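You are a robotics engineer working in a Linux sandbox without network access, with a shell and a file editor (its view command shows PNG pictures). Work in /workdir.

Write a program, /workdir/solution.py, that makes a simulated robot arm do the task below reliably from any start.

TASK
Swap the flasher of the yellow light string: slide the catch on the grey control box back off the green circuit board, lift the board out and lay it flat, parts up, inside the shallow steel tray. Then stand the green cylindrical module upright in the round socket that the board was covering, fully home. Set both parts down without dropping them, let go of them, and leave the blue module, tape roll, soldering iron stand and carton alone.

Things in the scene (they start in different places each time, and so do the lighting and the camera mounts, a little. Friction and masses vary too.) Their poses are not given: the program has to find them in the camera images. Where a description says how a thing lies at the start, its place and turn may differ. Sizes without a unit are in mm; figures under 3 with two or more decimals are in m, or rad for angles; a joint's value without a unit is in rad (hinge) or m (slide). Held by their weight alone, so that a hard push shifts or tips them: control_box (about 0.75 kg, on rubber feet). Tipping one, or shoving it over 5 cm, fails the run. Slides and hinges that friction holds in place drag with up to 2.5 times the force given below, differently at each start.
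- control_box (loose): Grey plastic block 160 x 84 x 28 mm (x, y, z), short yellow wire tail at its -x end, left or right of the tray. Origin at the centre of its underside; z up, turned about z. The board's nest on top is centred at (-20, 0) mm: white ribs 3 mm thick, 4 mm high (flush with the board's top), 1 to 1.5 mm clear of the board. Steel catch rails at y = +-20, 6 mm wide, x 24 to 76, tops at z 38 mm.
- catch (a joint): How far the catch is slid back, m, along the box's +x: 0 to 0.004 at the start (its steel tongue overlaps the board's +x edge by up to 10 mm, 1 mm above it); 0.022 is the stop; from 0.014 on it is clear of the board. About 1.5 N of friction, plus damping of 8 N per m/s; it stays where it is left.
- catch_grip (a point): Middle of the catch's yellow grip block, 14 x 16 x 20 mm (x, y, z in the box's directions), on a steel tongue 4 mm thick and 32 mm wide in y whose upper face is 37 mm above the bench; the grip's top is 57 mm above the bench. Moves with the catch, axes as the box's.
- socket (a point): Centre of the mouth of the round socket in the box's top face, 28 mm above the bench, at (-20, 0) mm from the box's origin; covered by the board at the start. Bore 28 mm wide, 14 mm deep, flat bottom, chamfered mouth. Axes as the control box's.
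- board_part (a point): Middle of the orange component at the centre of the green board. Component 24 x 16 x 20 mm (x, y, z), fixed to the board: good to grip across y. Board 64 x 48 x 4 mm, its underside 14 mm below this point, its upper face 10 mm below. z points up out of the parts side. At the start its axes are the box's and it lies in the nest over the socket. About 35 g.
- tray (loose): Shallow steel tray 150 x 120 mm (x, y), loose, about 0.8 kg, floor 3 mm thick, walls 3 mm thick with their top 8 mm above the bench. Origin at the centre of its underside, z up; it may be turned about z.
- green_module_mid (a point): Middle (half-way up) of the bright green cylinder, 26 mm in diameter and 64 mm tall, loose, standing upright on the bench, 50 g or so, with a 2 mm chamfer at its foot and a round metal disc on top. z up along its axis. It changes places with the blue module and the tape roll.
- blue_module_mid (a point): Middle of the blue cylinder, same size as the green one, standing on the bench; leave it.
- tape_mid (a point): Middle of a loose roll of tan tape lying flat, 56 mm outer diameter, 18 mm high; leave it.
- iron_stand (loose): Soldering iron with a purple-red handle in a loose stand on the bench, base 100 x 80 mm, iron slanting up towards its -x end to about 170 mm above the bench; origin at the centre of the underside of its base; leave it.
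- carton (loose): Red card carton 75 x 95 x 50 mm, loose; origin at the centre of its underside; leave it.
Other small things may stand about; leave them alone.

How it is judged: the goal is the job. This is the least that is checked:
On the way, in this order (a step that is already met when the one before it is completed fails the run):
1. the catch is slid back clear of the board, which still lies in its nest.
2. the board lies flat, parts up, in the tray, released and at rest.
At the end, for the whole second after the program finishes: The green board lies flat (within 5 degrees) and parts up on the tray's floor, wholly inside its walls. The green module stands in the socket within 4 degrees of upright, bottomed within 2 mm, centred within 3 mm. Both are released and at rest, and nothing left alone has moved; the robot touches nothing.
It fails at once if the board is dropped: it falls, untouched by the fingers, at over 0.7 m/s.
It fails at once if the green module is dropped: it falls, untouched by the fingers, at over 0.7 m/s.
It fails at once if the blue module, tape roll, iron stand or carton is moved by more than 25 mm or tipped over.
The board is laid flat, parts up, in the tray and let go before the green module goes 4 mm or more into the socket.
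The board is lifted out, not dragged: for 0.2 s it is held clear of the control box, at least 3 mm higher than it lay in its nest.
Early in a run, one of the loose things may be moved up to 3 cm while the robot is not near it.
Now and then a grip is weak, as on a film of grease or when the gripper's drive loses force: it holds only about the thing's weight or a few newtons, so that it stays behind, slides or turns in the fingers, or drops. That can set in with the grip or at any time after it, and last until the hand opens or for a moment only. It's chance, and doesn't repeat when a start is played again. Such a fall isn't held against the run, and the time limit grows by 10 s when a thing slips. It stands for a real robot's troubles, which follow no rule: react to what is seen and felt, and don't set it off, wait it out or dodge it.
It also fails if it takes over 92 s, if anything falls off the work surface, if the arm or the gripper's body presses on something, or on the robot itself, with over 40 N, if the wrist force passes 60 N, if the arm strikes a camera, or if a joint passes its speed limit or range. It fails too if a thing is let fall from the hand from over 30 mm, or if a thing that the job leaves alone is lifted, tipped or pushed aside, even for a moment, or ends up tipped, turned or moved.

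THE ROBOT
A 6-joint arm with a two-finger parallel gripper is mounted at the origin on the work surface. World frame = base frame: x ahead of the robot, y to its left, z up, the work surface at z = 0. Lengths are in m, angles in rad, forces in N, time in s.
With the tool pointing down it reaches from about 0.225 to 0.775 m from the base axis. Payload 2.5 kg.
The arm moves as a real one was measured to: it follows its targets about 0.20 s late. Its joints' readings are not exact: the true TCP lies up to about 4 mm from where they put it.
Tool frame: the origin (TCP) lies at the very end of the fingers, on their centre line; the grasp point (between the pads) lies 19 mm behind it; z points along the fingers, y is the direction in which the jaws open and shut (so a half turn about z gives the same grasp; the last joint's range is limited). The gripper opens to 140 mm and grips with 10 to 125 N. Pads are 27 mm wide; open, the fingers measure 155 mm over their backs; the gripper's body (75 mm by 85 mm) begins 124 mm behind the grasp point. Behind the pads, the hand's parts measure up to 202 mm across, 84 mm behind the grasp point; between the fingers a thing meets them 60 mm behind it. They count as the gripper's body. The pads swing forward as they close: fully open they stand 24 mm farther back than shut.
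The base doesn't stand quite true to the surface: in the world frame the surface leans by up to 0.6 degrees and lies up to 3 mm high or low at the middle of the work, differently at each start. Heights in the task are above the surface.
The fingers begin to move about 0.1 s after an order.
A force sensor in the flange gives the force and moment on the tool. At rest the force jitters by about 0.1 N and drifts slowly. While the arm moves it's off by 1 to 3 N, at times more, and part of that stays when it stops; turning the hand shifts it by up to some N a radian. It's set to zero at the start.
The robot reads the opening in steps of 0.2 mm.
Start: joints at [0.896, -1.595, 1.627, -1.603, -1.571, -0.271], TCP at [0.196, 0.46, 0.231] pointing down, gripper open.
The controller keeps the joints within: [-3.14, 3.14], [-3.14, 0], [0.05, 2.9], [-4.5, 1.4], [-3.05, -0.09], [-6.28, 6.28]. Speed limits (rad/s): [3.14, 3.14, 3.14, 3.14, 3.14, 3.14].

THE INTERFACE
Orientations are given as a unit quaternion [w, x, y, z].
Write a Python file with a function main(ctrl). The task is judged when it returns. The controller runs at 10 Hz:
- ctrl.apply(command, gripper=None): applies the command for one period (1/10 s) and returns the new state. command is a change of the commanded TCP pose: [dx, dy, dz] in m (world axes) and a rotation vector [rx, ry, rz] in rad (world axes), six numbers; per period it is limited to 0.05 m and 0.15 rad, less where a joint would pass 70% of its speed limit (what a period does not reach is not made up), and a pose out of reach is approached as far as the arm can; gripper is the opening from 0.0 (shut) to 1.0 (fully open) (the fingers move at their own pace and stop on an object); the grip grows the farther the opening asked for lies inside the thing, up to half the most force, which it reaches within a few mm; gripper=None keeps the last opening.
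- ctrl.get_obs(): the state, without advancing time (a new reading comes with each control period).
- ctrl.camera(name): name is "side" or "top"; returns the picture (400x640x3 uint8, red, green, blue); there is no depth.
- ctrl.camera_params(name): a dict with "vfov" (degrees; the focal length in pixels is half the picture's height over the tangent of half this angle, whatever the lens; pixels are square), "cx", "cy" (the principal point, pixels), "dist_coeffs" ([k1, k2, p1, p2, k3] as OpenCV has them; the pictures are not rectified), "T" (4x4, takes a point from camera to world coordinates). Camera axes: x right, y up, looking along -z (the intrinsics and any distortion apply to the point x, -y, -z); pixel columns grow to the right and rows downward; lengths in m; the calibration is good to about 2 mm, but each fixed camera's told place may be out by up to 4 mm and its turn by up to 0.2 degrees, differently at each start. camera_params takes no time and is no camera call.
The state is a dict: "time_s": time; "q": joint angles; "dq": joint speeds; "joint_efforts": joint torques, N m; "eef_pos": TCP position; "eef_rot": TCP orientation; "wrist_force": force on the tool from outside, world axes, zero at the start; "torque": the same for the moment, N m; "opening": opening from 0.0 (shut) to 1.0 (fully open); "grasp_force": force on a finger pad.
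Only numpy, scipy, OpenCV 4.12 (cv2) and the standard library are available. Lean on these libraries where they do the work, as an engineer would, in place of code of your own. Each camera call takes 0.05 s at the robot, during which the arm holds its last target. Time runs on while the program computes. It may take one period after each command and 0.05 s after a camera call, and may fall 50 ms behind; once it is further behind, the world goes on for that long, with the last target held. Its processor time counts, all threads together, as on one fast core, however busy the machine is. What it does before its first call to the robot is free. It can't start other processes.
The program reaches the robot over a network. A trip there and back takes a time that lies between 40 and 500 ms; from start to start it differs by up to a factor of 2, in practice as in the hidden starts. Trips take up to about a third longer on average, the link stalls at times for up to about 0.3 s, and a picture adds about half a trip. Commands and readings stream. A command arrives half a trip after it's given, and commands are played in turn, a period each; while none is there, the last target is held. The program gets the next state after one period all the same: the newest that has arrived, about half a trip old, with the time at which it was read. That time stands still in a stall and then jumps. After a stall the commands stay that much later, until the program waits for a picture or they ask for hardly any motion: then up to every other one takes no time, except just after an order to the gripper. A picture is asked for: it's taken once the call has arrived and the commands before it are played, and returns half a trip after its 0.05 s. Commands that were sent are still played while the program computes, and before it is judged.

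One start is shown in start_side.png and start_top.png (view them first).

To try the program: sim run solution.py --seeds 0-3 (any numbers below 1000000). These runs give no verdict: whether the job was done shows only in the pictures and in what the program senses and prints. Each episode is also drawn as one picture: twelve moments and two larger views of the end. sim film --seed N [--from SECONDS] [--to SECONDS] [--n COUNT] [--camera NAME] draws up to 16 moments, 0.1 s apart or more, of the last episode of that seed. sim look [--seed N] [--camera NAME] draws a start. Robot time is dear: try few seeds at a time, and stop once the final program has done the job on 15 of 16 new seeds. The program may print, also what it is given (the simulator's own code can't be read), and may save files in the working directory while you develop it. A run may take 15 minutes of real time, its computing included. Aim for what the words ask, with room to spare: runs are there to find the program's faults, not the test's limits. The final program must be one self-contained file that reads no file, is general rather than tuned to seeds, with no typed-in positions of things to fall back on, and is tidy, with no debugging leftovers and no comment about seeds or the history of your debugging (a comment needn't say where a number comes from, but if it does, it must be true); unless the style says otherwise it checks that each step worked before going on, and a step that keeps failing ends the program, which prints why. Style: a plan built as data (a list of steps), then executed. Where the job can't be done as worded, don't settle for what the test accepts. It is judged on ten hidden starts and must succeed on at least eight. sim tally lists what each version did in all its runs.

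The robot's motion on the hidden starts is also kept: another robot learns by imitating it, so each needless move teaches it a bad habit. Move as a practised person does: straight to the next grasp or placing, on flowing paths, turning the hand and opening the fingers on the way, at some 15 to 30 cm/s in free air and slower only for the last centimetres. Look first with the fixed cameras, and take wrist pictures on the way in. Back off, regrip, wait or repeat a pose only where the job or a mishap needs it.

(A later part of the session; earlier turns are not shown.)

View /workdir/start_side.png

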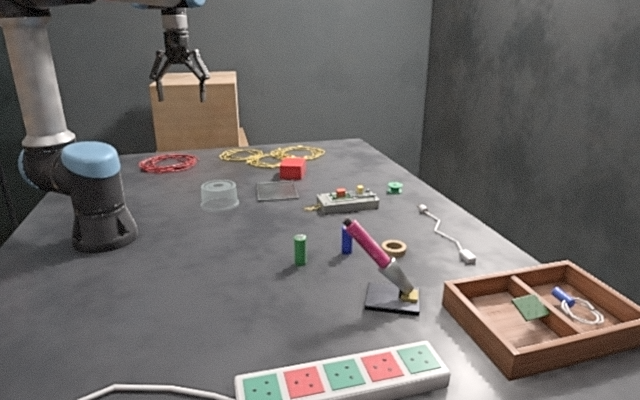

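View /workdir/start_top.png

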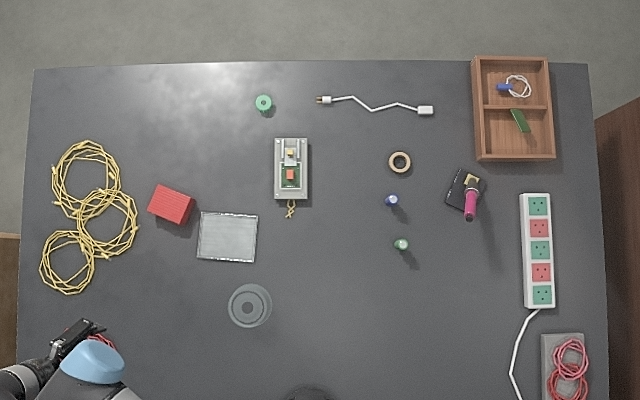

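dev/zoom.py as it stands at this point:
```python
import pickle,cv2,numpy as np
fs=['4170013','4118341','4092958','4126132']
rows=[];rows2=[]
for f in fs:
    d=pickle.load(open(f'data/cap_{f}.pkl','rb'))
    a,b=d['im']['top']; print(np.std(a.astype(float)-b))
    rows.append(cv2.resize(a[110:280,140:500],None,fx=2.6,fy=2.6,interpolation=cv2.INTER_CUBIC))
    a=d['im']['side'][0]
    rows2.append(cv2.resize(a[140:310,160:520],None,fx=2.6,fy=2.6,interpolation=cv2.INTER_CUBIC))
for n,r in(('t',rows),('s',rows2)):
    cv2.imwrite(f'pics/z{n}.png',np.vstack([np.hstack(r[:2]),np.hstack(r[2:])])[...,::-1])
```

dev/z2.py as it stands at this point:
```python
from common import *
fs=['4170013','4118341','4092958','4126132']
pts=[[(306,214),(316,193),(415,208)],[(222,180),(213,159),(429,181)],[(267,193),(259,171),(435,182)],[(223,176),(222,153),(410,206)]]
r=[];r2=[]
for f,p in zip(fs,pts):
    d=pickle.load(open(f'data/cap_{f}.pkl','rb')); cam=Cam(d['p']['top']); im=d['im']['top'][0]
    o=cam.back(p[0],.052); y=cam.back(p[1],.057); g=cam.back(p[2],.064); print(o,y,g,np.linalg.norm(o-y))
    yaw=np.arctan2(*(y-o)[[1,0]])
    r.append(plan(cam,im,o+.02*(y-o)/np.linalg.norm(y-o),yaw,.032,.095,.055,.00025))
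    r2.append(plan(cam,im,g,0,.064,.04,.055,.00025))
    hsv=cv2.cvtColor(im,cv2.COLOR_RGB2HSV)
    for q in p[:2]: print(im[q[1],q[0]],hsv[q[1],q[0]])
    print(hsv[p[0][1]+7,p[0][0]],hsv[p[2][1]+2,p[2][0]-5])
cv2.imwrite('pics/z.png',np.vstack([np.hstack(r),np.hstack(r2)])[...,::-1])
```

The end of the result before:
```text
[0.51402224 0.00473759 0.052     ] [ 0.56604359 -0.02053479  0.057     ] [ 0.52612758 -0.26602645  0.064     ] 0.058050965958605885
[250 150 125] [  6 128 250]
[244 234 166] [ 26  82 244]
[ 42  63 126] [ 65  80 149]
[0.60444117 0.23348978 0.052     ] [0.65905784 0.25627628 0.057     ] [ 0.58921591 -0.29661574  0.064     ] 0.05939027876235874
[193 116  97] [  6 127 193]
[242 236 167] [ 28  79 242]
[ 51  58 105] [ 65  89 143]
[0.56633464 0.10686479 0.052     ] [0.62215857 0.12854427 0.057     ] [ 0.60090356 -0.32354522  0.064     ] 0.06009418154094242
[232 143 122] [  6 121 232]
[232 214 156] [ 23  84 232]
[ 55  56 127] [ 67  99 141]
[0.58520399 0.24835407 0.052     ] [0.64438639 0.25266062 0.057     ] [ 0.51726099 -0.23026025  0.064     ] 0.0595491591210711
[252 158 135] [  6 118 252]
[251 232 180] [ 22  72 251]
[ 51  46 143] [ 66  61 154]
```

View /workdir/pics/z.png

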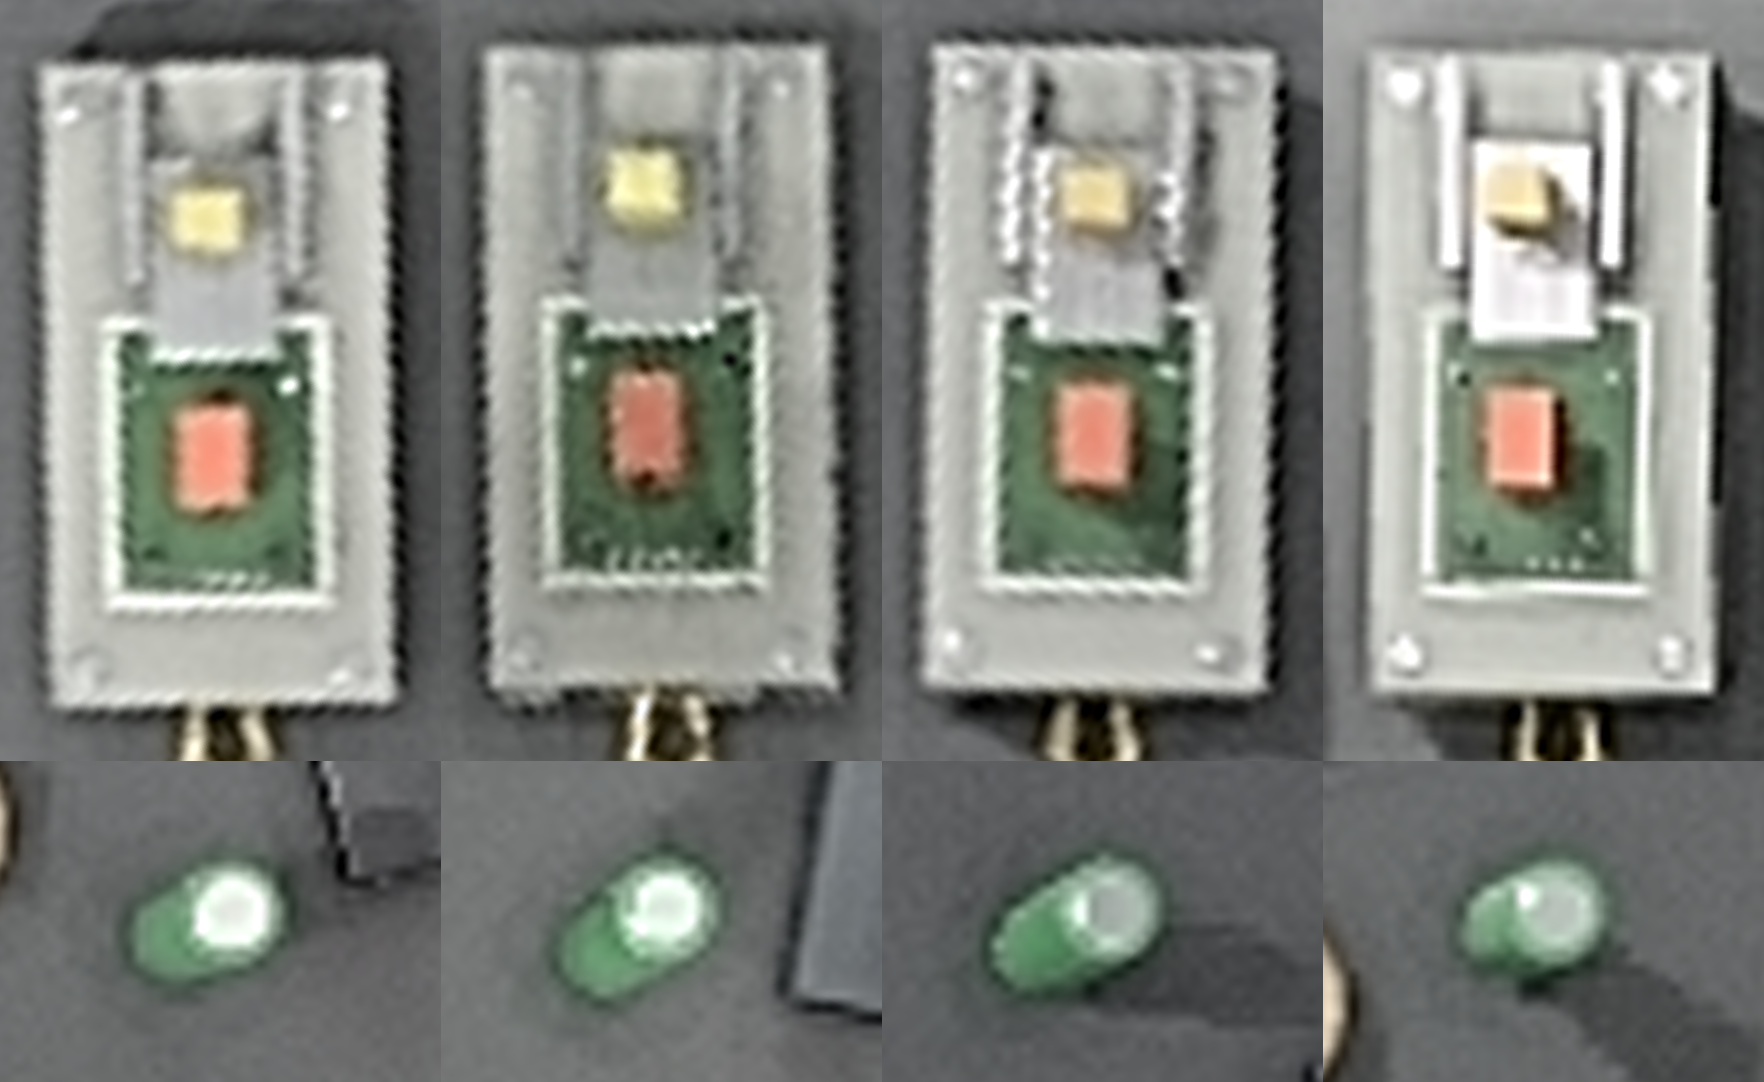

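```bash
cd /workdir; cat > dev/part_vision.py <<'E'
# ---------------------------------------------------------------- vision

class Camera:
    """A calibrated camera: world points to pixels and back."""

    def __init__(self, params, rows=400):
        f = rows / 2 / np.tan(np.radians(params["vfov"]) / 2)
        self.K = np.array([[f, 0, params["cx"]], [0, f, params["cy"]], [0, 0, 1]])
        self.dist = np.asarray(params["dist_coeffs"], float)
        T = np.asarray(params["T"], float)
        self.R = (T[:3, :3] * [1, -1, -1]).T
        self.centre = T[:3, 3]
        self.rvec = cv2.Rodrigues(self.R)[0]

    def project(self, points):
        points = np.asarray(points, float)
        uv = cv2.projectPoints(points.reshape(-1, 3), self.rvec, -self.R @ self.centre, self.K, self.dist)[0]
        return uv.reshape(points.shape[:-1] + (2,))

    def to_plane(self, pixels, z):
        """World x, y of the pixels, taken to show things at height z."""
        pixels = np.asarray(pixels, float)
        u = cv2.undistortPoints(pixels.reshape(-1, 1, 2), self.K, self.dist).reshape(-1, 2)
        rays = np.c_[u, np.ones(len(u))] @ self.R
        return (self.centre[:2] + rays[:, :2] * (z - self.centre[2]) / rays[:, 2:]).reshape(pixels.shape)


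class View:
    """One picture with its colour masks."""

    def __init__(self, camera, image):
        self.camera = camera
        rgb = image.astype(np.float32)
        self.grey = cv2.cvtColor(rgb, cv2.COLOR_RGB2GRAY)
        self.hsv = cv2.cvtColor(image, cv2.COLOR_RGB2HSV)
        r, g, b = cv2.split(rgb)
        self.greenness = (g - np.maximum(r, b)) / (g + 20)
        self.yellowness = (np.minimum(r, g) - b) / (g + 20)
        self.redness = (r - g) / (r + 20)

    def mask(self, colour):
        return cv2.inRange(self.hsv, *COLOURS[colour])

    def blobs(self, colour, min_pixels):
        """The pixels (column, row) of each patch of that colour."""
        count, labels, stats, _ = cv2.connectedComponentsWithStats(self.mask(colour))
        for i in range(1, count):
            x, y, w, h, area = stats[i]
            if area >= min_pixels:
                yield np.argwhere(labels[y:y + h, x:x + w] == i)[:, ::-1] + [x, y]

    def sample(self, channel, xy, z):
        """The channel's values at world points xy, at height z."""
        uv = self.camera.project(with_z(xy, z))
        return ndimage.map_coordinates(channel, [uv[..., 1], uv[..., 0]], order=1, mode="nearest")


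def with_z(xy, z):
    xy = np.asarray(xy, float)
    return np.concatenate([xy, np.broadcast_to(z, xy.shape[:-1])[..., None]], axis=-1)


def heading(yaw):
    return np.array([np.cos(yaw), np.sin(yaw)])


def placed(pose, local):
    """World x, y of points given in the frame pose = (x, y, yaw)."""
    c, s = heading(pose[2])
    return np.asarray(pose[:2]) + np.asarray(local) @ np.array([[c, s], [-s, c]])


def wrap(angle, period=2 * np.pi):
    return (angle + period / 2) % period - period / 2


def circle(radius, count=16):
    return radius * heading(np.linspace(0, 2 * np.pi, count, endpoint=False)).T


def outline(half_x, half_y, count):
    """Points along a rectangle's +x, -x, +y and -y sides, and their outward normals: each (4, count, 2)."""
    t, one = np.linspace(-0.85, 0.85, count), np.ones(count)
    points = np.array([np.c_[one, t], np.c_[-one, t], np.c_[t, one], np.c_[t, -one]]) * [half_x, half_y]
    normals = np.array([[1, 0], [-1, 0], [0, 1], [0, -1]])[:, None] * one[:, None]
    return points, normals


def refine(score, start, steps):
    """The nearby maximum of score, and its value."""
    start, steps = np.asarray(start, float), np.asarray(steps, float)
    n = len(start)
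    best = optimize.minimize(lambda u: -score(start + u * steps), np.zeros(n), method="Nelder-Mead",
                             options=dict(initial_simplex=np.r_[np.zeros((1, n)), np.eye(n)], xatol=0.05, fatol=np.inf))
    return start + best.x * steps, -best.fun


def extent(xy):
    """Centre, length, width and direction of the evenly filled rectangle that spreads as these points do."""
    variances, axes = np.linalg.eigh(np.cov(xy.T))
    width, length = np.sqrt(12 * np.maximum(variances, 0))
    return xy.mean(0), length, width, np.arctan2(axes[1, 1], axes[0, 1])


def in_reach(xy):
    return xy[0] > 0 and REACH[0] < np.hypot(*xy[:2]) < REACH[1]


def find_board(view, underside):
    """Pose of the board (its yaw up to a half turn): an orange block with green all round it."""
    points, normals = outline(*BOARD_HALF, 9)
    for pixels in view.blobs("orange", 25):
        centre, length, _, _ = extent(view.camera.to_plane(pixels, underside + PART_TOP - 0.004))
        if length > 0.042 or not in_reach(centre):
            continue
        if np.mean(view.sample(view.greenness, centre + circle(0.020), underside + BOARD_THICK) > 0.05) < 0.55:
            continue

        def score(pose):
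            inner, outer = view.sample(view.greenness, placed(pose, [points - 0.004 * normals, points + 0.004 * normals]),
                                       underside + BOARD_THICK)
            return np.mean(np.clip(inner, 0, 0.2) - np.clip(outer, 0, 0.2))

        yaw = max(np.arange(0, np.pi, 0.1), key=lambda a: score([*centre, a]))
        return np.r_[centre, refine(lambda a: score([*centre, a[0]]), [yaw], [0.05])[0]]
    return None


def fit_nest(view, guess):
    """Pose of the socket, from the nest's white ribs and the box's rim, and how well the ribs show."""
    ribs, rib_normals = (a[1:] for a in outline(*NEST_HALF, 14))
    rim, rim_normals = outline(*BOX_HALF, 14)
    rim = rim + [SOCKET_BACK, 0]
    rib_probes = np.array([ribs, ribs + 0.004 * rib_normals, ribs - 0.004 * rib_normals])
    rim_probes = np.array([rim - 0.002 * rim_normals, rim + 0.002 * rim_normals])

    def ridge(pose):
        on, outer, inner = view.sample(view.grey, placed(pose, rib_probes), BOX_TOP + BOARD_THICK)
        return np.mean(np.tanh((on - outer) / 60) + 0.3 * np.tanh((on - inner) / 60))

    def score(pose):
        inner, outer = view.sample(view.grey, placed(pose, rim_probes), BOX_TOP)
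        return ridge(pose) + 0.7 * np.mean(np.tanh((inner - outer) / 100))

    pose, _ = refine(score, guess, [0.0015, 0.0015, 0.04])
    return pose, ridge(pose)


def catch_travel(view, socket):
    """How far the catch is slid back, or None if its yellow grip doesn't show whole."""
    xs, ys = np.arange(-0.016, 0.040, 0.001), np.linspace(-0.006, 0.006, 5)
    grid = np.stack(np.meshgrid(CATCH_X + xs, ys, indexing="ij"), -1)
    profile = view.sample(view.yellowness, placed(socket, grid), CATCH_TOP - 0.005).mean(1)
    weight = np.maximum(profile - 0.5 * profile.max(), 0)
    if profile.max() < 0.12 or not 9 <= np.count_nonzero(weight) <= 22:
        return None
    return weight @ xs / weight.sum()


def find_box(view):
    """Pose of the socket (x towards the catch) with the board in its nest."""
    board = find_board(view, BOX_TOP)
    if board is None:
        return None
    fits = [fit_nest(view, board + [0, 0, turn]) for turn in (0, np.pi)]
    fits = [(quality, pose) for pose, quality in fits if quality > 0.3 and catch_travel(view, pose) is not None]
    return max(fits, key=lambda fit: fit[0])[1] if fits else None


def tray_edges(view):
    """Gradient strength that saturates, so that faint edges count nearly as much as strong ones."""
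    smooth = np.log(cv2.GaussianBlur(view.grey, (0, 0), 0.6) + 20)
    strength = np.hypot(cv2.Sobel(smooth, cv2.CV_32F, 1, 0), cv2.Sobel(smooth, cv2.CV_32F, 0, 1))
    return np.tanh(cv2.GaussianBlur(strength, (0, 0), 0.8) / 0.5)


def find_tray(view, near=None):
    """Pose of the tray and the share of its rim that shows: a rectangle of edges round a plain floor.
    With near, only that pose's surroundings are searched."""
    edges, cell = tray_edges(view), 0.004
    if near is None:
        centre, half, yaws = np.array([np.mean(REACH), 0]), np.array([0.36, 0.60]), np.arange(0, np.pi, 0.07)
    else:
        centre, half, yaws = near[:2], np.array([0.14, 0.14]), near[2] + np.arange(-4, 5) * 0.07
    grid = centre + np.stack(np.meshgrid(*(np.arange(-h, h, cell) for h in half), indexing="ij"), -1)
    plan = view.sample(edges, grid, TRAY_RIM)
    rim, normals = outline(*(TRAY_HALF - 0.0015), 24)
    probes = np.array([rim, rim - 0.013 * normals, rim + 0.013 * normals])
    weights = np.array([1.0, -0.6, -0.4])
    reach = int(0.105 / cell)
    best = (-np.inf, None)
    for yaw in yaws:
        kernel = np.zeros((2 * reach + 1,) * 2, np.float32)
        for cells, weight in zip(np.rint(placed([0, 0, yaw], probes) / cell).astype(int) + reach, weights):
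            np.add.at(kernel, (cells[..., 0], cells[..., 1]), weight)
        match = cv2.matchTemplate(plan, kernel, cv2.TM_CCORR)
        i, j = np.unravel_index(match.argmax(), match.shape)
        if match[i, j] > best[0]:
            best = (match[i, j], [*grid[i + reach, j + reach], yaw])

    def contrast(pose):
        return np.tensordot(weights, view.sample(edges, placed(pose, probes), TRAY_RIM), 1)

    pose, _ = refine(lambda p: contrast(p).mean(), best[1], [0.002, 0.002, 0.03])
    return pose, np.mean(contrast(pose) > 0.25)


def fit_upright_module(view, guess, base):
    """Position of a green module standing at height base, and how well its green side and pale cap match."""
    uv = view.camera.project([*guess, base + MODULE_HEIGHT / 2])
    u0, v0 = np.rint(uv).astype(int) - 14
    window = np.s_[v0:v0 + 29, u0:u0 + 29]
    green, grey = np.clip(view.greenness[window], 0, 0.25), view.grey[window]
    fine = 4

    def cover(xy, radius, heights):
        points = [with_z(xy + circle(radius), base + h) for h in heights]
        hull = cv2.convexHull(np.rint(((view.camera.project(points).reshape(-1, 2) - [u0, v0] + 0.5) * fine - 0.5) * 16)
                              .astype(np.int32))
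        canvas = cv2.fillConvexPoly(np.zeros((29 * fine,) * 2, np.uint8), hull, 255, cv2.LINE_AA, 4)
        return cv2.resize(canvas, (29, 29), interpolation=cv2.INTER_AREA).astype(np.float32) / 255

    def score(xy):
        body = cover(xy, MODULE_RADIUS, [0, MODULE_HEIGHT])
        top = cover(xy, MODULE_RADIUS - 0.001, [MODULE_HEIGHT])
        cap = cover(xy, MODULE_CAP_RADIUS, [MODULE_HEIGHT])
        side = cv2.GaussianBlur(body - cap, (0, 0), 1.0)
        return sum(cv2.matchTemplate(seen, model, cv2.TM_CCOEFF_NORMED).item() for seen, model in ((green, side), (grey, top)))

    return refine(score, guess, [0.002, 0.002])


def green_things(view):
    """Centre, length, width and direction of each green patch as narrow as a module, as a function of its height."""
    closed = cv2.morphologyEx(view.mask("green"), cv2.MORPH_CLOSE, np.ones((3, 3), np.uint8))
    for contour in cv2.findContours(closed, cv2.RETR_EXTERNAL, cv2.CHAIN_APPROX_NONE)[0]:
        if cv2.contourArea(contour) > 20:
            yield cv2.convexHull(contour).reshape(-1, 2)


def find_module(view):
    """Position of the green module standing on the bench."""
    fits = []
    for hull in green_things(view):
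        centre, sides, _ = cv2.minAreaRect(view.camera.to_plane(hull, MODULE_HEIGHT / 2).astype(np.float32))
        if in_reach(centre) and min(sides) < 0.034 and max(sides) < 0.062:
            fits.append(fit_upright_module(view, centre, 0.0))
    return max(fits, key=lambda fit: fit[1], default=None)
E
cat > dev/head.py <<'E'
import cv2
import numpy as np
from scipy import ndimage, optimize
REACH = (0.225, 0.775)
BOX_HALF, BOX_TOP, SOCKET_BACK = np.array([0.080, 0.042]), 0.028, 0.020
NEST_HALF = np.array([0.03475, 0.02675])
CATCH_X, CATCH_TOP = 0.058, 0.057
BOARD_HALF, BOARD_THICK, PART_TOP = np.array([0.032, 0.024]), 0.004, 0.024
TRAY_HALF, TRAY_RIM, TRAY_FLOOR = np.array([0.075, 0.060]), 0.008, 0.003
MODULE_RADIUS, MODULE_HEIGHT, MODULE_CAP_RADIUS = 0.013, 0.064, 0.009
COLOURS = {"orange": ((2, 80, 110), (16, 255, 255)), "green": ((50, 45, 40), (85, 255, 255)),
 "blue": ((105, 70, 50), (130, 255, 255)), "purple": ((150, 90, 60), (174, 255, 255)), "tan": ((10, 50, 110), (24, 170, 255))}
E
cat > dev/tv.py <<'E'
import pickle,time,sys
exec(open('dev/head.py').read()+open('dev/part_vision.py').read())
cv2.setNumThreads(1)
fs=['4170013','4118341','4092958','4126132']
ds=[pickle.load(open(f'data/cap_{f}.pkl','rb')) for f in fs]
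items=[(f,d['p']['top'],im) for f,d in zip(fs,ds) for im in d['im']['top']]+[(s,ds[1]['p']['top'],cv2.imread(f'looks/top_{s}.png')[...,::-1].copy()) for s in range(100,148)]
out=[]
np.set_printoptions(precision=4,suppress=True)
for n,p,im in items:
    cam=Camera(p); t0=time.time(); v=View(cam,im); b=find_box(v); t1=time.time(); tr,q=find_tray(v); t2=time.time(); m=find_module(v); t3=time.time()
    bd=find_board(v,BOX_TOP)
    print(n,b,None if b is None else (round(float(fit_nest(v,b)[1]),2),round(float(catch_travel(v,b))*1e3,1),(bd-b)[:2]*1e3,round(float(wrap(bd[2]-b[2],np.pi)),2)),tr,round(q,2),m and (m[0],round(m[1],2)),'%.2f %.2f %.2f'%(t1-t0,t2-t1,t3-t2))
    o=im.copy()
    def poly(P,z,c): cv2.polylines(o,[np.rint(cam.project(with_z(P,z))*16).astype(np.int32)],True,c,1,cv2.LINE_AA,4)
    sq=np.array([[1,1],[1,-1],[-1,-1],[-1,1]])
    if b is not None: poly(placed(b,sq*BOX_HALF+[.02,0]),.028,(255,0,0))
    poly(placed(tr,sq*TRAY_HALF),.008,(0,255,255))
    if m: poly(m[0]+circle(.02),.064,(255,255,0))
    out.append(o[80:300,140:480])
out=out[8:]
cv2.imwrite('pics/m.png',np.vstack([np.hstack(out[i*6:i*6+6]) for i in range(8)])[...,::-1])
E
python3 dev/tv.py
```

View /workdir/pics/m.png

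```text
4170013 [0.5139 0.0057 5.8464] (1.02, 1.3, array([ 0.7218, -0.4631]), 0.0) [0.5639 0.3236 1.7137] 1.0 (array([ 0.5282, -0.2685]), np.float64(1.83)) 0.03 0.06 0.02
4170013 [0.5139 0.0057 5.8454] (1.02, 1.3, array([ 0.7115, -0.4889]), 0.02) [0.5639 0.3235 1.7138] 1.0 (array([ 0.5282, -0.2685]), np.float64(1.84)) 0.03 0.05 0.02
4118341 None None [0.6385 0.0025 0.0162] 1.0 (array([ 0.5914, -0.2973]), np.float64(1.83)) 0.03 0.05 0.02
4118341 None None [0.6385 0.0026 0.0162] 1.0 (array([ 0.5914, -0.2973]), np.float64(1.83)) 0.03 0.04 0.02
4092958 [0.5691 0.1096 0.3515] (1.02, -0.9, array([ 0.1712, -0.1586]), -0.0) [ 0.4788 -0.1153  2.912 ] 1.0 (array([ 0.6037, -0.3246]), np.float64(1.78)) 0.02 0.05 0.01
4092958 [0.569  0.1097 0.3519] (1.03, -0.9, array([ 0.1951, -0.2014]), -0.0) [ 0.4788 -0.1153  2.9134] 1.0 None 0.02 0.04 0.00
4126132 [0.5874 0.2502 0.072 ] (1.02, -2.2, array([-0.4617,  1.0554]), -0.01) [ 0.6172 -0.1256  1.8487] 1.0 (array([ 0.52  , -0.2328]), np.float64(1.72)) 0.03 0.04 0.02
4126132 [0.5875 0.2502 0.0703] (1.02, -2.3, array([-1.0031,  1.2357]), -0.01) [ 0.6172 -0.1256  1.8487] 1.0 (array([ 0.5199, -0.2329]), np.float64(1.72)) 0.03 0.04 0.02
100 None None [0.617  0.2546 0.7752] 1.0 None 0.03 0.05 0.00
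101 [0.5415 0.1183 0.053 ] (1.0, 2.4, array([0.3459, 0.6807]), 0.01) [ 0.5506 -0.1381  0.2707] 1.0 (array([ 0.657 , -0.3309]), np.float64(1.56)) 0.03 0.05 0.02
102 [ 0.5592 -0.073   6.1087] (0.89, -3.4, array([ 0.694 , -0.1674]), -0.04) [0.4933 0.1701 2.2581] 1.0 None 0.02 0.04 0.00
103 None None [ 0.4805 -0.0976  2.9006] 1.0 (array([ 0.7067, -0.2014]), np.float64(1.86)) 0.03 0.04 0.02
104 [ 0.5516 -0.0434  5.9245] (0.92, -1.2, array([ 0.6289, -0.0496]), -0.05) [0.5539 0.2056 2.2344] 1.0 (array([ 0.4817, -0.1999]), np.float64(1.72)) 0.03 0.04 0.04
105 [ 0.5701 -0.0967  6.2551] (0.91, -2.3, array([ 1.0532, -0.0734]), -0.02) [0.5788 0.2129 1.8841] 1.0 (array([ 0.5697, -0.284 ]), np.float64(1.79)) 0.02 0.05 0.02
106 [0.6552 0.0909 6.2622] (1.04, -3.0, array([-0.6043,  0.4895]), -0.0) [ 0.7148 -0.0667  0.2249] 1.0 (array([ 0.4589, -0.1946]), np.float64(1.79)) 0.03 0.05 0.02
107 [ 0.6065 -0.0843  0.1907] (0.93, -2.6, array([-0.5352,  0.1883]), 0.02) [0.5207 0.2637 0.4026] 1.0 (array([ 0.6435, -0.1995]), np.float64(1.74)) 0.03 0.04 0.02
108 [0.4966 0.0115 6.0999] (0.94, -1.6, array([0.8943, 0.1112]), 0.0) [0.5441 0.1902 0.7348] 1.0 (array([ 0.359 , -0.3359]), np.float64(1.85)) 0.02 0.04 0.02
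109 [0.4996 0.2598 6.0959] (0.91, -0.0, array([ 0.2402, -1.528 ]), -0.02) [ 0.675  -0.0851  1.5698] 1.0 None 0.02 0.04 0.00
110 [0.4705 0.3137 6.2701] (0.99, 0.5, array([ 0.4216, -0.68  ]), -0.06) [ 0.5046 -0.0323  2.9167] 1.0 (array([ 0.6964, -0.1484]), np.float64(1.76)) 0.02 0.04 0.02
111 [0.5914 0.267  6.0058] (1.02, -0.7, array([-0.6321, -1.3108]), 0.0) [ 0.4865 -0.011   2.7468] 1.0 (array([ 0.4514, -0.265 ]), np.float64(1.73)) 0.02 0.04 0.02
112 [0.5013 0.1129 5.8136] (0.97, -3.9, array([0.4325, 0.097 ]), 0.02) [0.6716 0.292  1.4765] 1.0 None 0.02 0.04 0.00
113 [ 0.4152 -0.0687  0.0774] (0.93, 1.4, array([1.466, 0.407]), 0.02) [0.5729 0.2314 1.073 ] 1.0 (array([ 0.3868, -0.248 ]), np.float64(1.77)) 0.03 0.04 0.02
114 [0.4572 0.3008 0.1539] (0.96, -1.8, array([-0.3526,  0.7569]), 0.04) [ 0.6304 -0.0644  0.6104] 0.97 (array([ 0.457 , -0.2514]), np.float64(1.74)) 0.03 0.05 0.01
115 [0.5383 0.1176 0.2825] (0.95, -0.6, array([0.1691, 0.6709]), 0.04) [ 0.6522 -0.0386  1.5806] 1.0 (array([ 0.534, -0.323]), np.float64(1.82)) 0.03 0.04 0.02
116 [ 0.5693 -0.007   0.4102] (0.95, 1.4, array([0.5097, 0.3246]), 0.02) [0.5412 0.1703 0.1176] 1.0 (array([ 0.6598, -0.1808]), np.float64(1.84)) 0.03 0.05 0.02
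117 [0.64   0.0086 6.1435] (0.95, -5.2, array([0.2079, 0.6839]), -0.0) [0.5401 0.2159 2.8913] 1.0 (array([ 0.6051, -0.203 ]), np.float64(1.72)) 0.03 0.05 0.02
118 [0.555  0.0919 6.0386] (0.89, 1.6, array([0.7208, 0.5183]), 0.03) [ 0.5712 -0.1112  0.5991] 1.0 (array([ 0.6896, -0.2682]), np.float64(1.79)) 0.03 0.05 0.02
119 [ 0.5121 -0.0681  5.9449] (0.92, 1.7, array([0.6861, 0.2866]), -0.05) [0.5979 0.1017 2.6412] 1.0 None 0.02 0.05 0.00
120 [ 0.4952 -0.1026  0.1309] (0.83, -1.0, array([ 0.7643, -0.0712]), 0.0) [0.5889 0.3009 2.4592] 1.0 (array([ 0.5455, -0.1995]), np.float64(1.77)) 0.02 0.04 0.02
121 [0.534  0.0624 0.068 ] (0.95, -4.1, array([1.3729, 0.5722]), 0.01) [0.4512 0.3539 0.3492] 0.99 (array([ 0.4918, -0.2782]), np.float64(1.8)) 0.03 0.05 0.02
122 [0.5748 0.2558 0.2531] (0.98, -2.5, array([0.2105, 0.1198]), 0.04) [0.5199 0.0087 2.3535] 1.0 None 0.02 0.04 0.00
123 [0.4255 0.262  5.9811] (0.99, -0.8, array([-0.592 ,  0.1576]), -0.04) [ 0.6429 -0.103   1.6977] 1.0 (array([ 0.4437, -0.3243]), np.float64(1.82)) 0.02 0.04 0.02
124 None None [0.5113 0.0118 1.4552] 1.0 (array([ 0.5834, -0.2422]), np.float64(1.61)) 0.03 0.04 0.02
125 [ 0.545  -0.1178  6.0011] (0.94, 0.2, array([ 0.2748, -0.1138]), -0.02) [0.4415 0.2943 1.1481] 1.0 (array([ 0.4952, -0.3313]), np.float64(1.83)) 0.02 0.04 0.02
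126 [ 0.5951 -0.0483  0.4235] (0.9, -1.7, array([-0.0069,  0.1049]), 0.03) [0.5501 0.134  1.7899] 1.0 (array([ 0.691 , -0.1796]), np.float64(1.67)) 0.03 0.04 0.02
127 [ 0.5894 -0.0143  0.3428] (0.94, -1.3, array([ 0.1003, -0.0288]), 0.03) [0.5686 0.1733 1.485 ] 1.0 None 0.03 0.04 0.00
128 [0.4466 0.3427 6.193 ] (0.99, -0.1, array([-0.9044, -1.6164]), 0.0) [0.6506 0.0189 2.1068] 1.0 (array([ 0.6239, -0.1667]), np.float64(1.73)) 0.03 0.04 0.02
129 [ 0.5945 -0.0569  5.9666] (0.95, -0.2, array([0.3246, 0.7274]), 0.0) [0.5534 0.2987 2.9593] 1.0 (array([ 0.5441, -0.2331]), np.float64(1.77)) 0.02 0.04 0.02
130 [0.6163 0.1266 6.1587] (0.93, -2.8, array([0.5908, 0.2177]), -0.01) [ 0.5641 -0.0902  0.8505] 1.0 (array([ 0.5083, -0.2818]), np.float64(1.71)) 0.02 0.04 0.01
131 [0.6317 0.0666 5.9414] (0.94, 0.4, array([0.4734, 0.4435]), -0.02) [0.4727 0.2331 0.3176] 1.0 (array([ 0.6649, -0.3049]), np.float64(1.75)) 0.02 0.04 0.02
132 [0.5518 0.2112 0.3442] (0.99, -2.1, array([ 0.8413, -2.0713]), 0.07) [ 0.4723  0.0438 -0.0093] 1.0 (array([ 0.4845, -0.311 ]), np.float64(1.78)) 0.03 0.05 0.02
133 [ 0.4987 -0.089   0.0565] (0.9, 0.1, array([ 1.29  , -0.2497]), -0.0) [0.4678 0.1112 2.2153] 1.0 (array([ 0.5731, -0.2725]), np.float64(1.74)) 0.03 0.05 0.02
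134 [0.5665 0.1581 0.2424] (0.99, -1.5, array([0.3367, 0.7728]), 0.07) [ 0.7051 -0.0701 -0.0426] 1.0 (array([ 0.5502, -0.2716]), np.float64(1.68)) 0.03 0.04 0.04
135 [0.5796 0.0868 0.4265] (0.96, -2.5, array([0.6315, 0.3833]), 0.02) [0.4235 0.259  2.8586] 1.0 (array([ 0.4337, -0.2879]), np.float64(1.87)) 0.03 0.05 0.02
136 [ 0.604  -0.094   6.1556] (0.91, 1.4, array([ 0.175 , -0.4612]), 0.03) [0.6865 0.276  0.2194] 0.99 (array([ 0.5575, -0.2887]), np.float64(1.71)) 0.02 0.04 0.02
137 [0.5974 0.0446 0.1122] (0.94, -2.0, array([-0.8244,  0.3839]), -0.01) [0.6615 0.2236 0.1434] 1.0 (array([ 0.4647, -0.3327]), np.float64(1.81)) 0.02 0.04 0.02
138 [0.5256 0.0702 0.389 ] (0.95, -1.1, array([0.5694, 0.4949]), -0.01) [0.593  0.2835 1.105 ] 1.0 (array([ 0.4272, -0.2236]), np.float64(1.79)) 0.03 0.05 0.05
139 [0.484  0.1667 5.9874] (1.01, -1.5, array([-0.5864,  0.5076]), -0.03) [ 0.5506 -0.0815  2.5886] 1.0 (array([ 0.5428, -0.2141]), np.float64(1.8)) 0.02 0.05 0.02
140 [ 0.5365 -0.0615  6.02  ] (0.95, 0.5, array([ 0.1239, -0.7696]), -0.0) [0.5424 0.2596 1.3684] 1.0 None 0.02 0.04 0.00
141 [0.6167 0.0508 0.4186] (0.91, -0.0, array([0.0644, 0.6332]), 0.04) [0.5574 0.2881 0.4734] 1.0 (array([ 0.5857, -0.1878]), np.float64(1.78)) 0.03 0.04 0.02
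142 [0.5099 0.1165 0.4042] (0.92, 0.9, array([0.1279, 0.5141]), 0.0) [ 0.4644 -0.1065  2.925 ] 1.0 (array([ 0.3565, -0.3103]), np.float64(1.84)) 0.02 0.04 0.02
143 [ 0.4314 -0.1472  0.1333] (0.91, -0.2, array([0.9432, 0.5714]), -0.01) [0.6485 0.274  1.7239] 1.0 (array([ 0.6298, -0.3549]), np.float64(1.67)) 0.02 0.04 0.02
144 [0.4404 0.1836 5.9178] (1.0, -0.8, array([ 0.1973, -0.8721]), -0.01) [ 0.5644 -0.04    2.9523] 1.0 None 0.02 0.04 0.00
145 [0.439  0.0076 6.0045] (0.72, 2.7, array([1.6587, 0.1124]), 0.01) [0.4865 0.2969 0.2666] 1.0 (array([ 0.6288, -0.1982]), np.float64(1.8)) 0.03 0.04 0.02
146 [ 0.5124 -0.0591  6.1197] (0.98, -1.4, array([ 0.4366, -0.5665]), -0.01) [0.4861 0.2153 0.8075] 0.99 (array([ 0.6411, -0.2651]), np.float64(1.78)) 0.02 0.05 0.02
147 [0.6115 0.1387 0.0367] (0.9, -3.4, array([-0.1023,  0.933 ]), 0.03) [ 0.6511 -0.0921 -0.0153] 1.0 (array([ 0.4466, -0.1735]), np.float64(1.78)) 0.03 0.05 0.02
```

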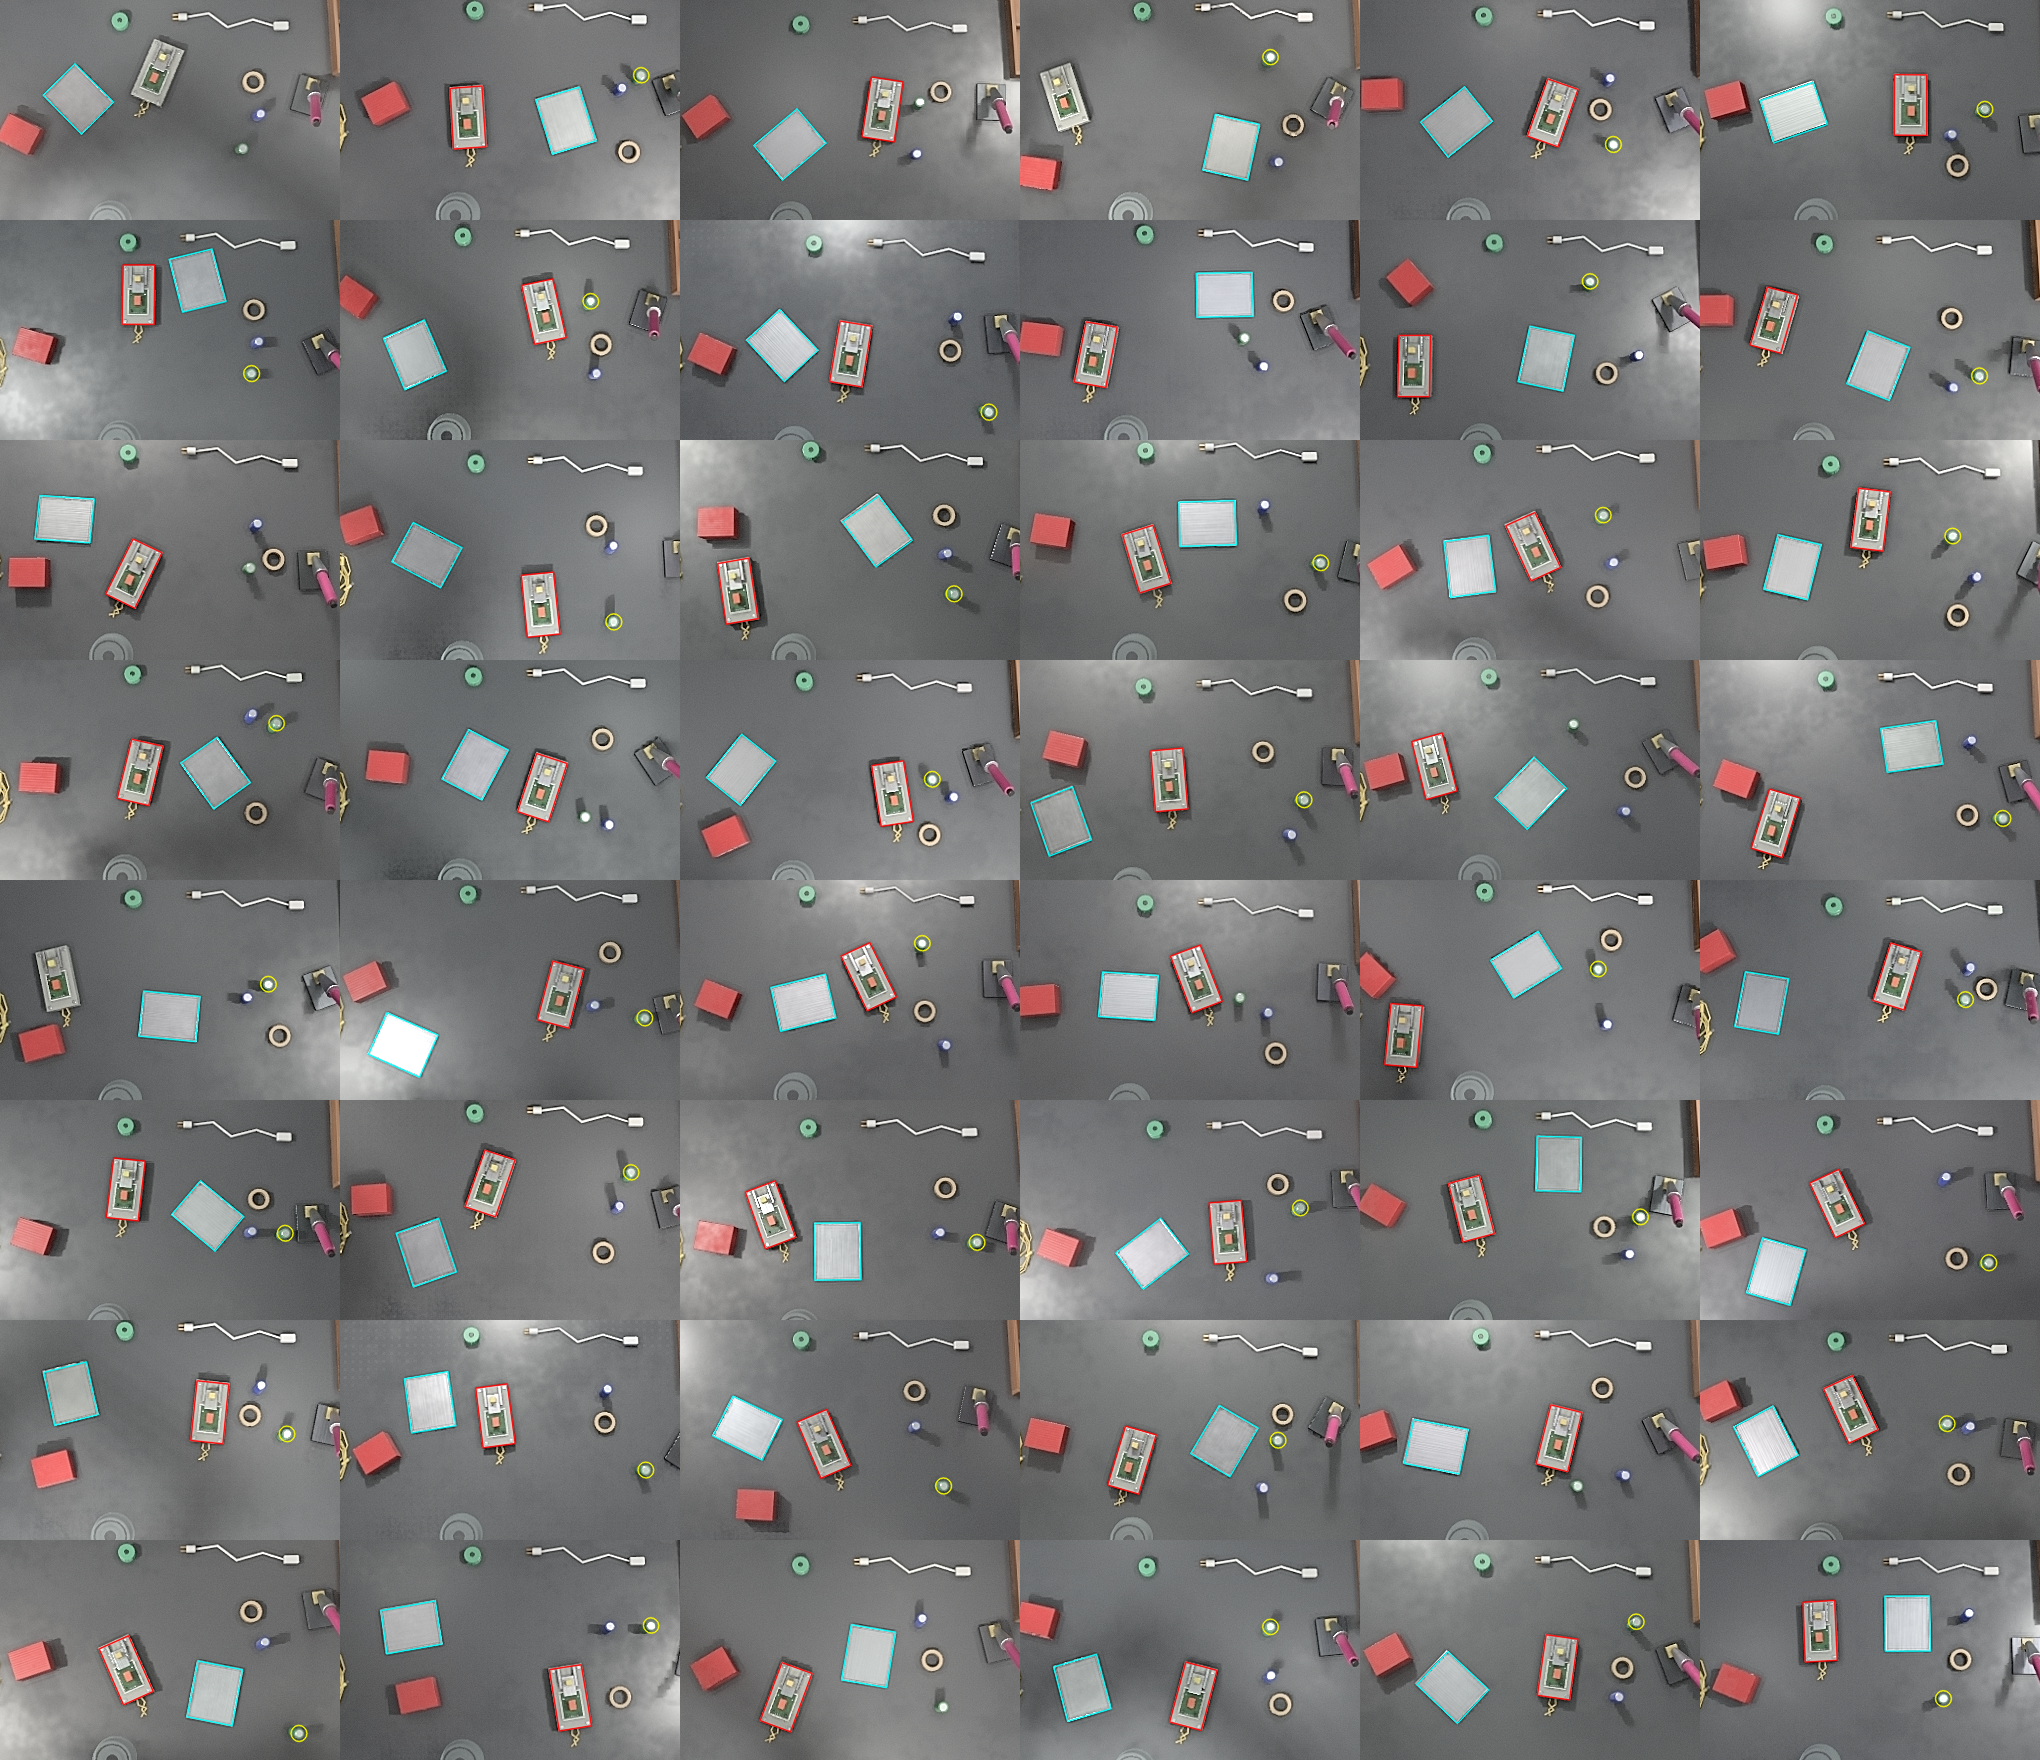

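```bash
cd /workdir; cat > dev/t2.py <<'E'
import pickle,time,sys
exec(open('dev/head.py').read()+open('dev/part_vision.py').read())
np.set_printoptions(precision=3,suppress=True,linewidth=200)
d=pickle.load(open('data/cap_4118341.pkl','rb')); cam=Camera(d['p']['top'])
for s in (100,103,124):
    v=View(cam,cv2.imread(f'looks/top_{s}.png')[...,::-1].copy())
    b=find_board(v,BOX_TOP); print(s,b)
    for px in v.blobs('orange',25):
        c,l,w,_=extent(cam.to_plane(px,.048))
        if in_reach(c): print(c,l,w,v.sample(v.greenness,c+circle(.02),.032))
    if b is not None:
        for t in (0,np.pi):
            p,q=fit_nest(v,b+[0,0,t]); print(p,q,catch_travel(v,p))
out=[]
for s in (100,102,109,112,119,122,127,140,144,101):
    im=cv2.imread(f'looks/top_{s}.png')[...,::-1].copy(); v=View(cam,im)
    for h in green_things(v):
        c,sd,_=cv2.minAreaRect(cam.to_plane(h,.032).astype(np.float32))
        if in_reach(c): print(s,np.array(c),np.array(sd))
    g=cv2.GaussianBlur(v.greenness,(0,0),1.5); g[:,:345]=0; g[:,460:]=0;g[:115]=0; y,x=np.unravel_index(g.argmax(),g.shape); print(s,g.max())
    w=np.s_[y-14:y+14,x-14:x+14]
    out.append(cv2.resize(np.vstack([im[w],np.dstack([v.mask('green')[w]]*3),np.dstack([np.clip(v.greenness[w]*800,0,255).astype(np.uint8)]*3)]),None,fx=6,fy=6,interpolation=cv2.INTER_NEAREST))
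cv2.imwrite('pics/z.png',np.hstack(out)[...,::-1])
E
python3 dev/t2.py
```

View /workdir/pics/z.png

```text
100 [0.661 0.048 2.739]
[0.661 0.048] 0.024012460255201817 0.01859747524926512 [-0.038  0.037  0.114  0.127  0.118  0.13   0.135  0.148  0.151  0.155  0.151  0.151  0.141  0.122  0.029 -0.038]
[0.517 0.455] 0.035112770178017644 0.014602528612053273 [-0.486 -0.161 -0.085 -0.173 -0.089 -0.088 -0.168 -0.066 -0.109 -0.354 -0.685 -0.847 -0.913 -0.895 -0.924 -0.805]
[0.662 0.048 2.737] 0.6841195 None
[0.661 0.048 5.874] 0.8554245 None
103 [0.6   0.334 0.281]
[0.6   0.334] 0.026099049573861364 0.016961959493814068 [-0.001 -0.312 -0.182 -0.103  0.088  0.128  0.173  0.205  0.196  0.192  0.181  0.198  0.189  0.186  0.191  0.161]
[ 0.084 -0.664] 0.0592237375891491 0.007019465887756045 [-0.239 -0.244 -0.09  -0.051 -0.047 -0.047 -0.053 -0.091 -0.423 -0.772 -0.724 -0.393 -0.329 -0.345 -0.21  -0.245]
[ 0.06  -0.607] 0.09814348513215845 0.020410413391287793 [-0.266 -0.864 -0.241 -0.051 -0.038 -0.038 -0.04  -0.05  -0.081 -0.354 -0.531 -0.721 -0.794 -0.497 -0.319 -0.551]
[ 0.081 -0.616] 0.05684584171728922 0.016219531759483444 [-0.515 -1.129 -1.09  -0.532 -0.382 -0.393 -0.364 -0.747 -0.622 -0.761 -0.39  -0.06  -0.048 -0.046 -0.059 -0.188]
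[0.601 0.335 0.321] 0.9264323 None
[0.602 0.335 3.46 ] 0.80642945 None
124 [0.596 0.303 0.242]
[0.596 0.303] 0.02521118614364322 0.021467996539945713 [ 0.065 -0.085 -0.188 -0.221 -0.011  0.063  0.122  0.181  0.204  0.198  0.194  0.204  0.193  0.191  0.209  0.163]
[0.596 0.303 0.212] 1.0264742 None
[0.597 0.303 3.347] 0.7966674 None
100 [ 0.311 -0.582] [0.049 0.044]
100 [ 0.426 -0.582] [0.047 0.045]
100 [0.661 0.048] [0.046 0.054]
100 0.116761535
102 [ 0.309 -0.578] [0.047 0.044]
102 [ 0.422 -0.574] [0.039 0.045]
102 0.15227798
109 [ 0.295 -0.57 ] [0.044 0.041]
109 [ 0.41  -0.576] [0.047 0.045]
109 [0.499 0.26 ] [0.047 0.061]
109 0.14759651
112 [ 0.303 -0.594] [0.047 0.044]
112 [ 0.42  -0.598] [0.047 0.046]
112 [0.501 0.113] [0.047 0.061]
112 0.15956411
119 [ 0.298 -0.627] [0.048 0.047]
119 [ 0.415 -0.63 ] [0.051 0.047]
119 [ 0.514 -0.068] [0.046 0.061]
119 0.16711804
122 [ 0.327 -0.601] [0.045 0.049]
122 [ 0.443 -0.602] [0.047 0.042]
122 0.14157225
127 [ 0.282 -0.576] [0.047 0.041]
127 [ 0.396 -0.58 ] [0.047 0.042]
127 [ 0.588 -0.015] [0.052 0.046]
127 0.15336443
140 [ 0.3   -0.576] [0.045 0.048]
140 [ 0.416 -0.579] [0.047 0.045]
140 [ 0.535 -0.061] [0.047 0.055]
140 0.132842
144 [ 0.293 -0.584] [0.045 0.047]
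144 [ 0.408 -0.584] [0.047 0.045]
144 [0.441 0.184] [0.046 0.061]
144 0.15765372
101 [ 0.304 -0.622] [0.042 0.039]
101 [ 0.422 -0.626] [0.049 0.045]
101 [0.542 0.119] [0.061 0.046]
101 [ 0.653 -0.322] [0.023 0.022]
101 0.24172598
```

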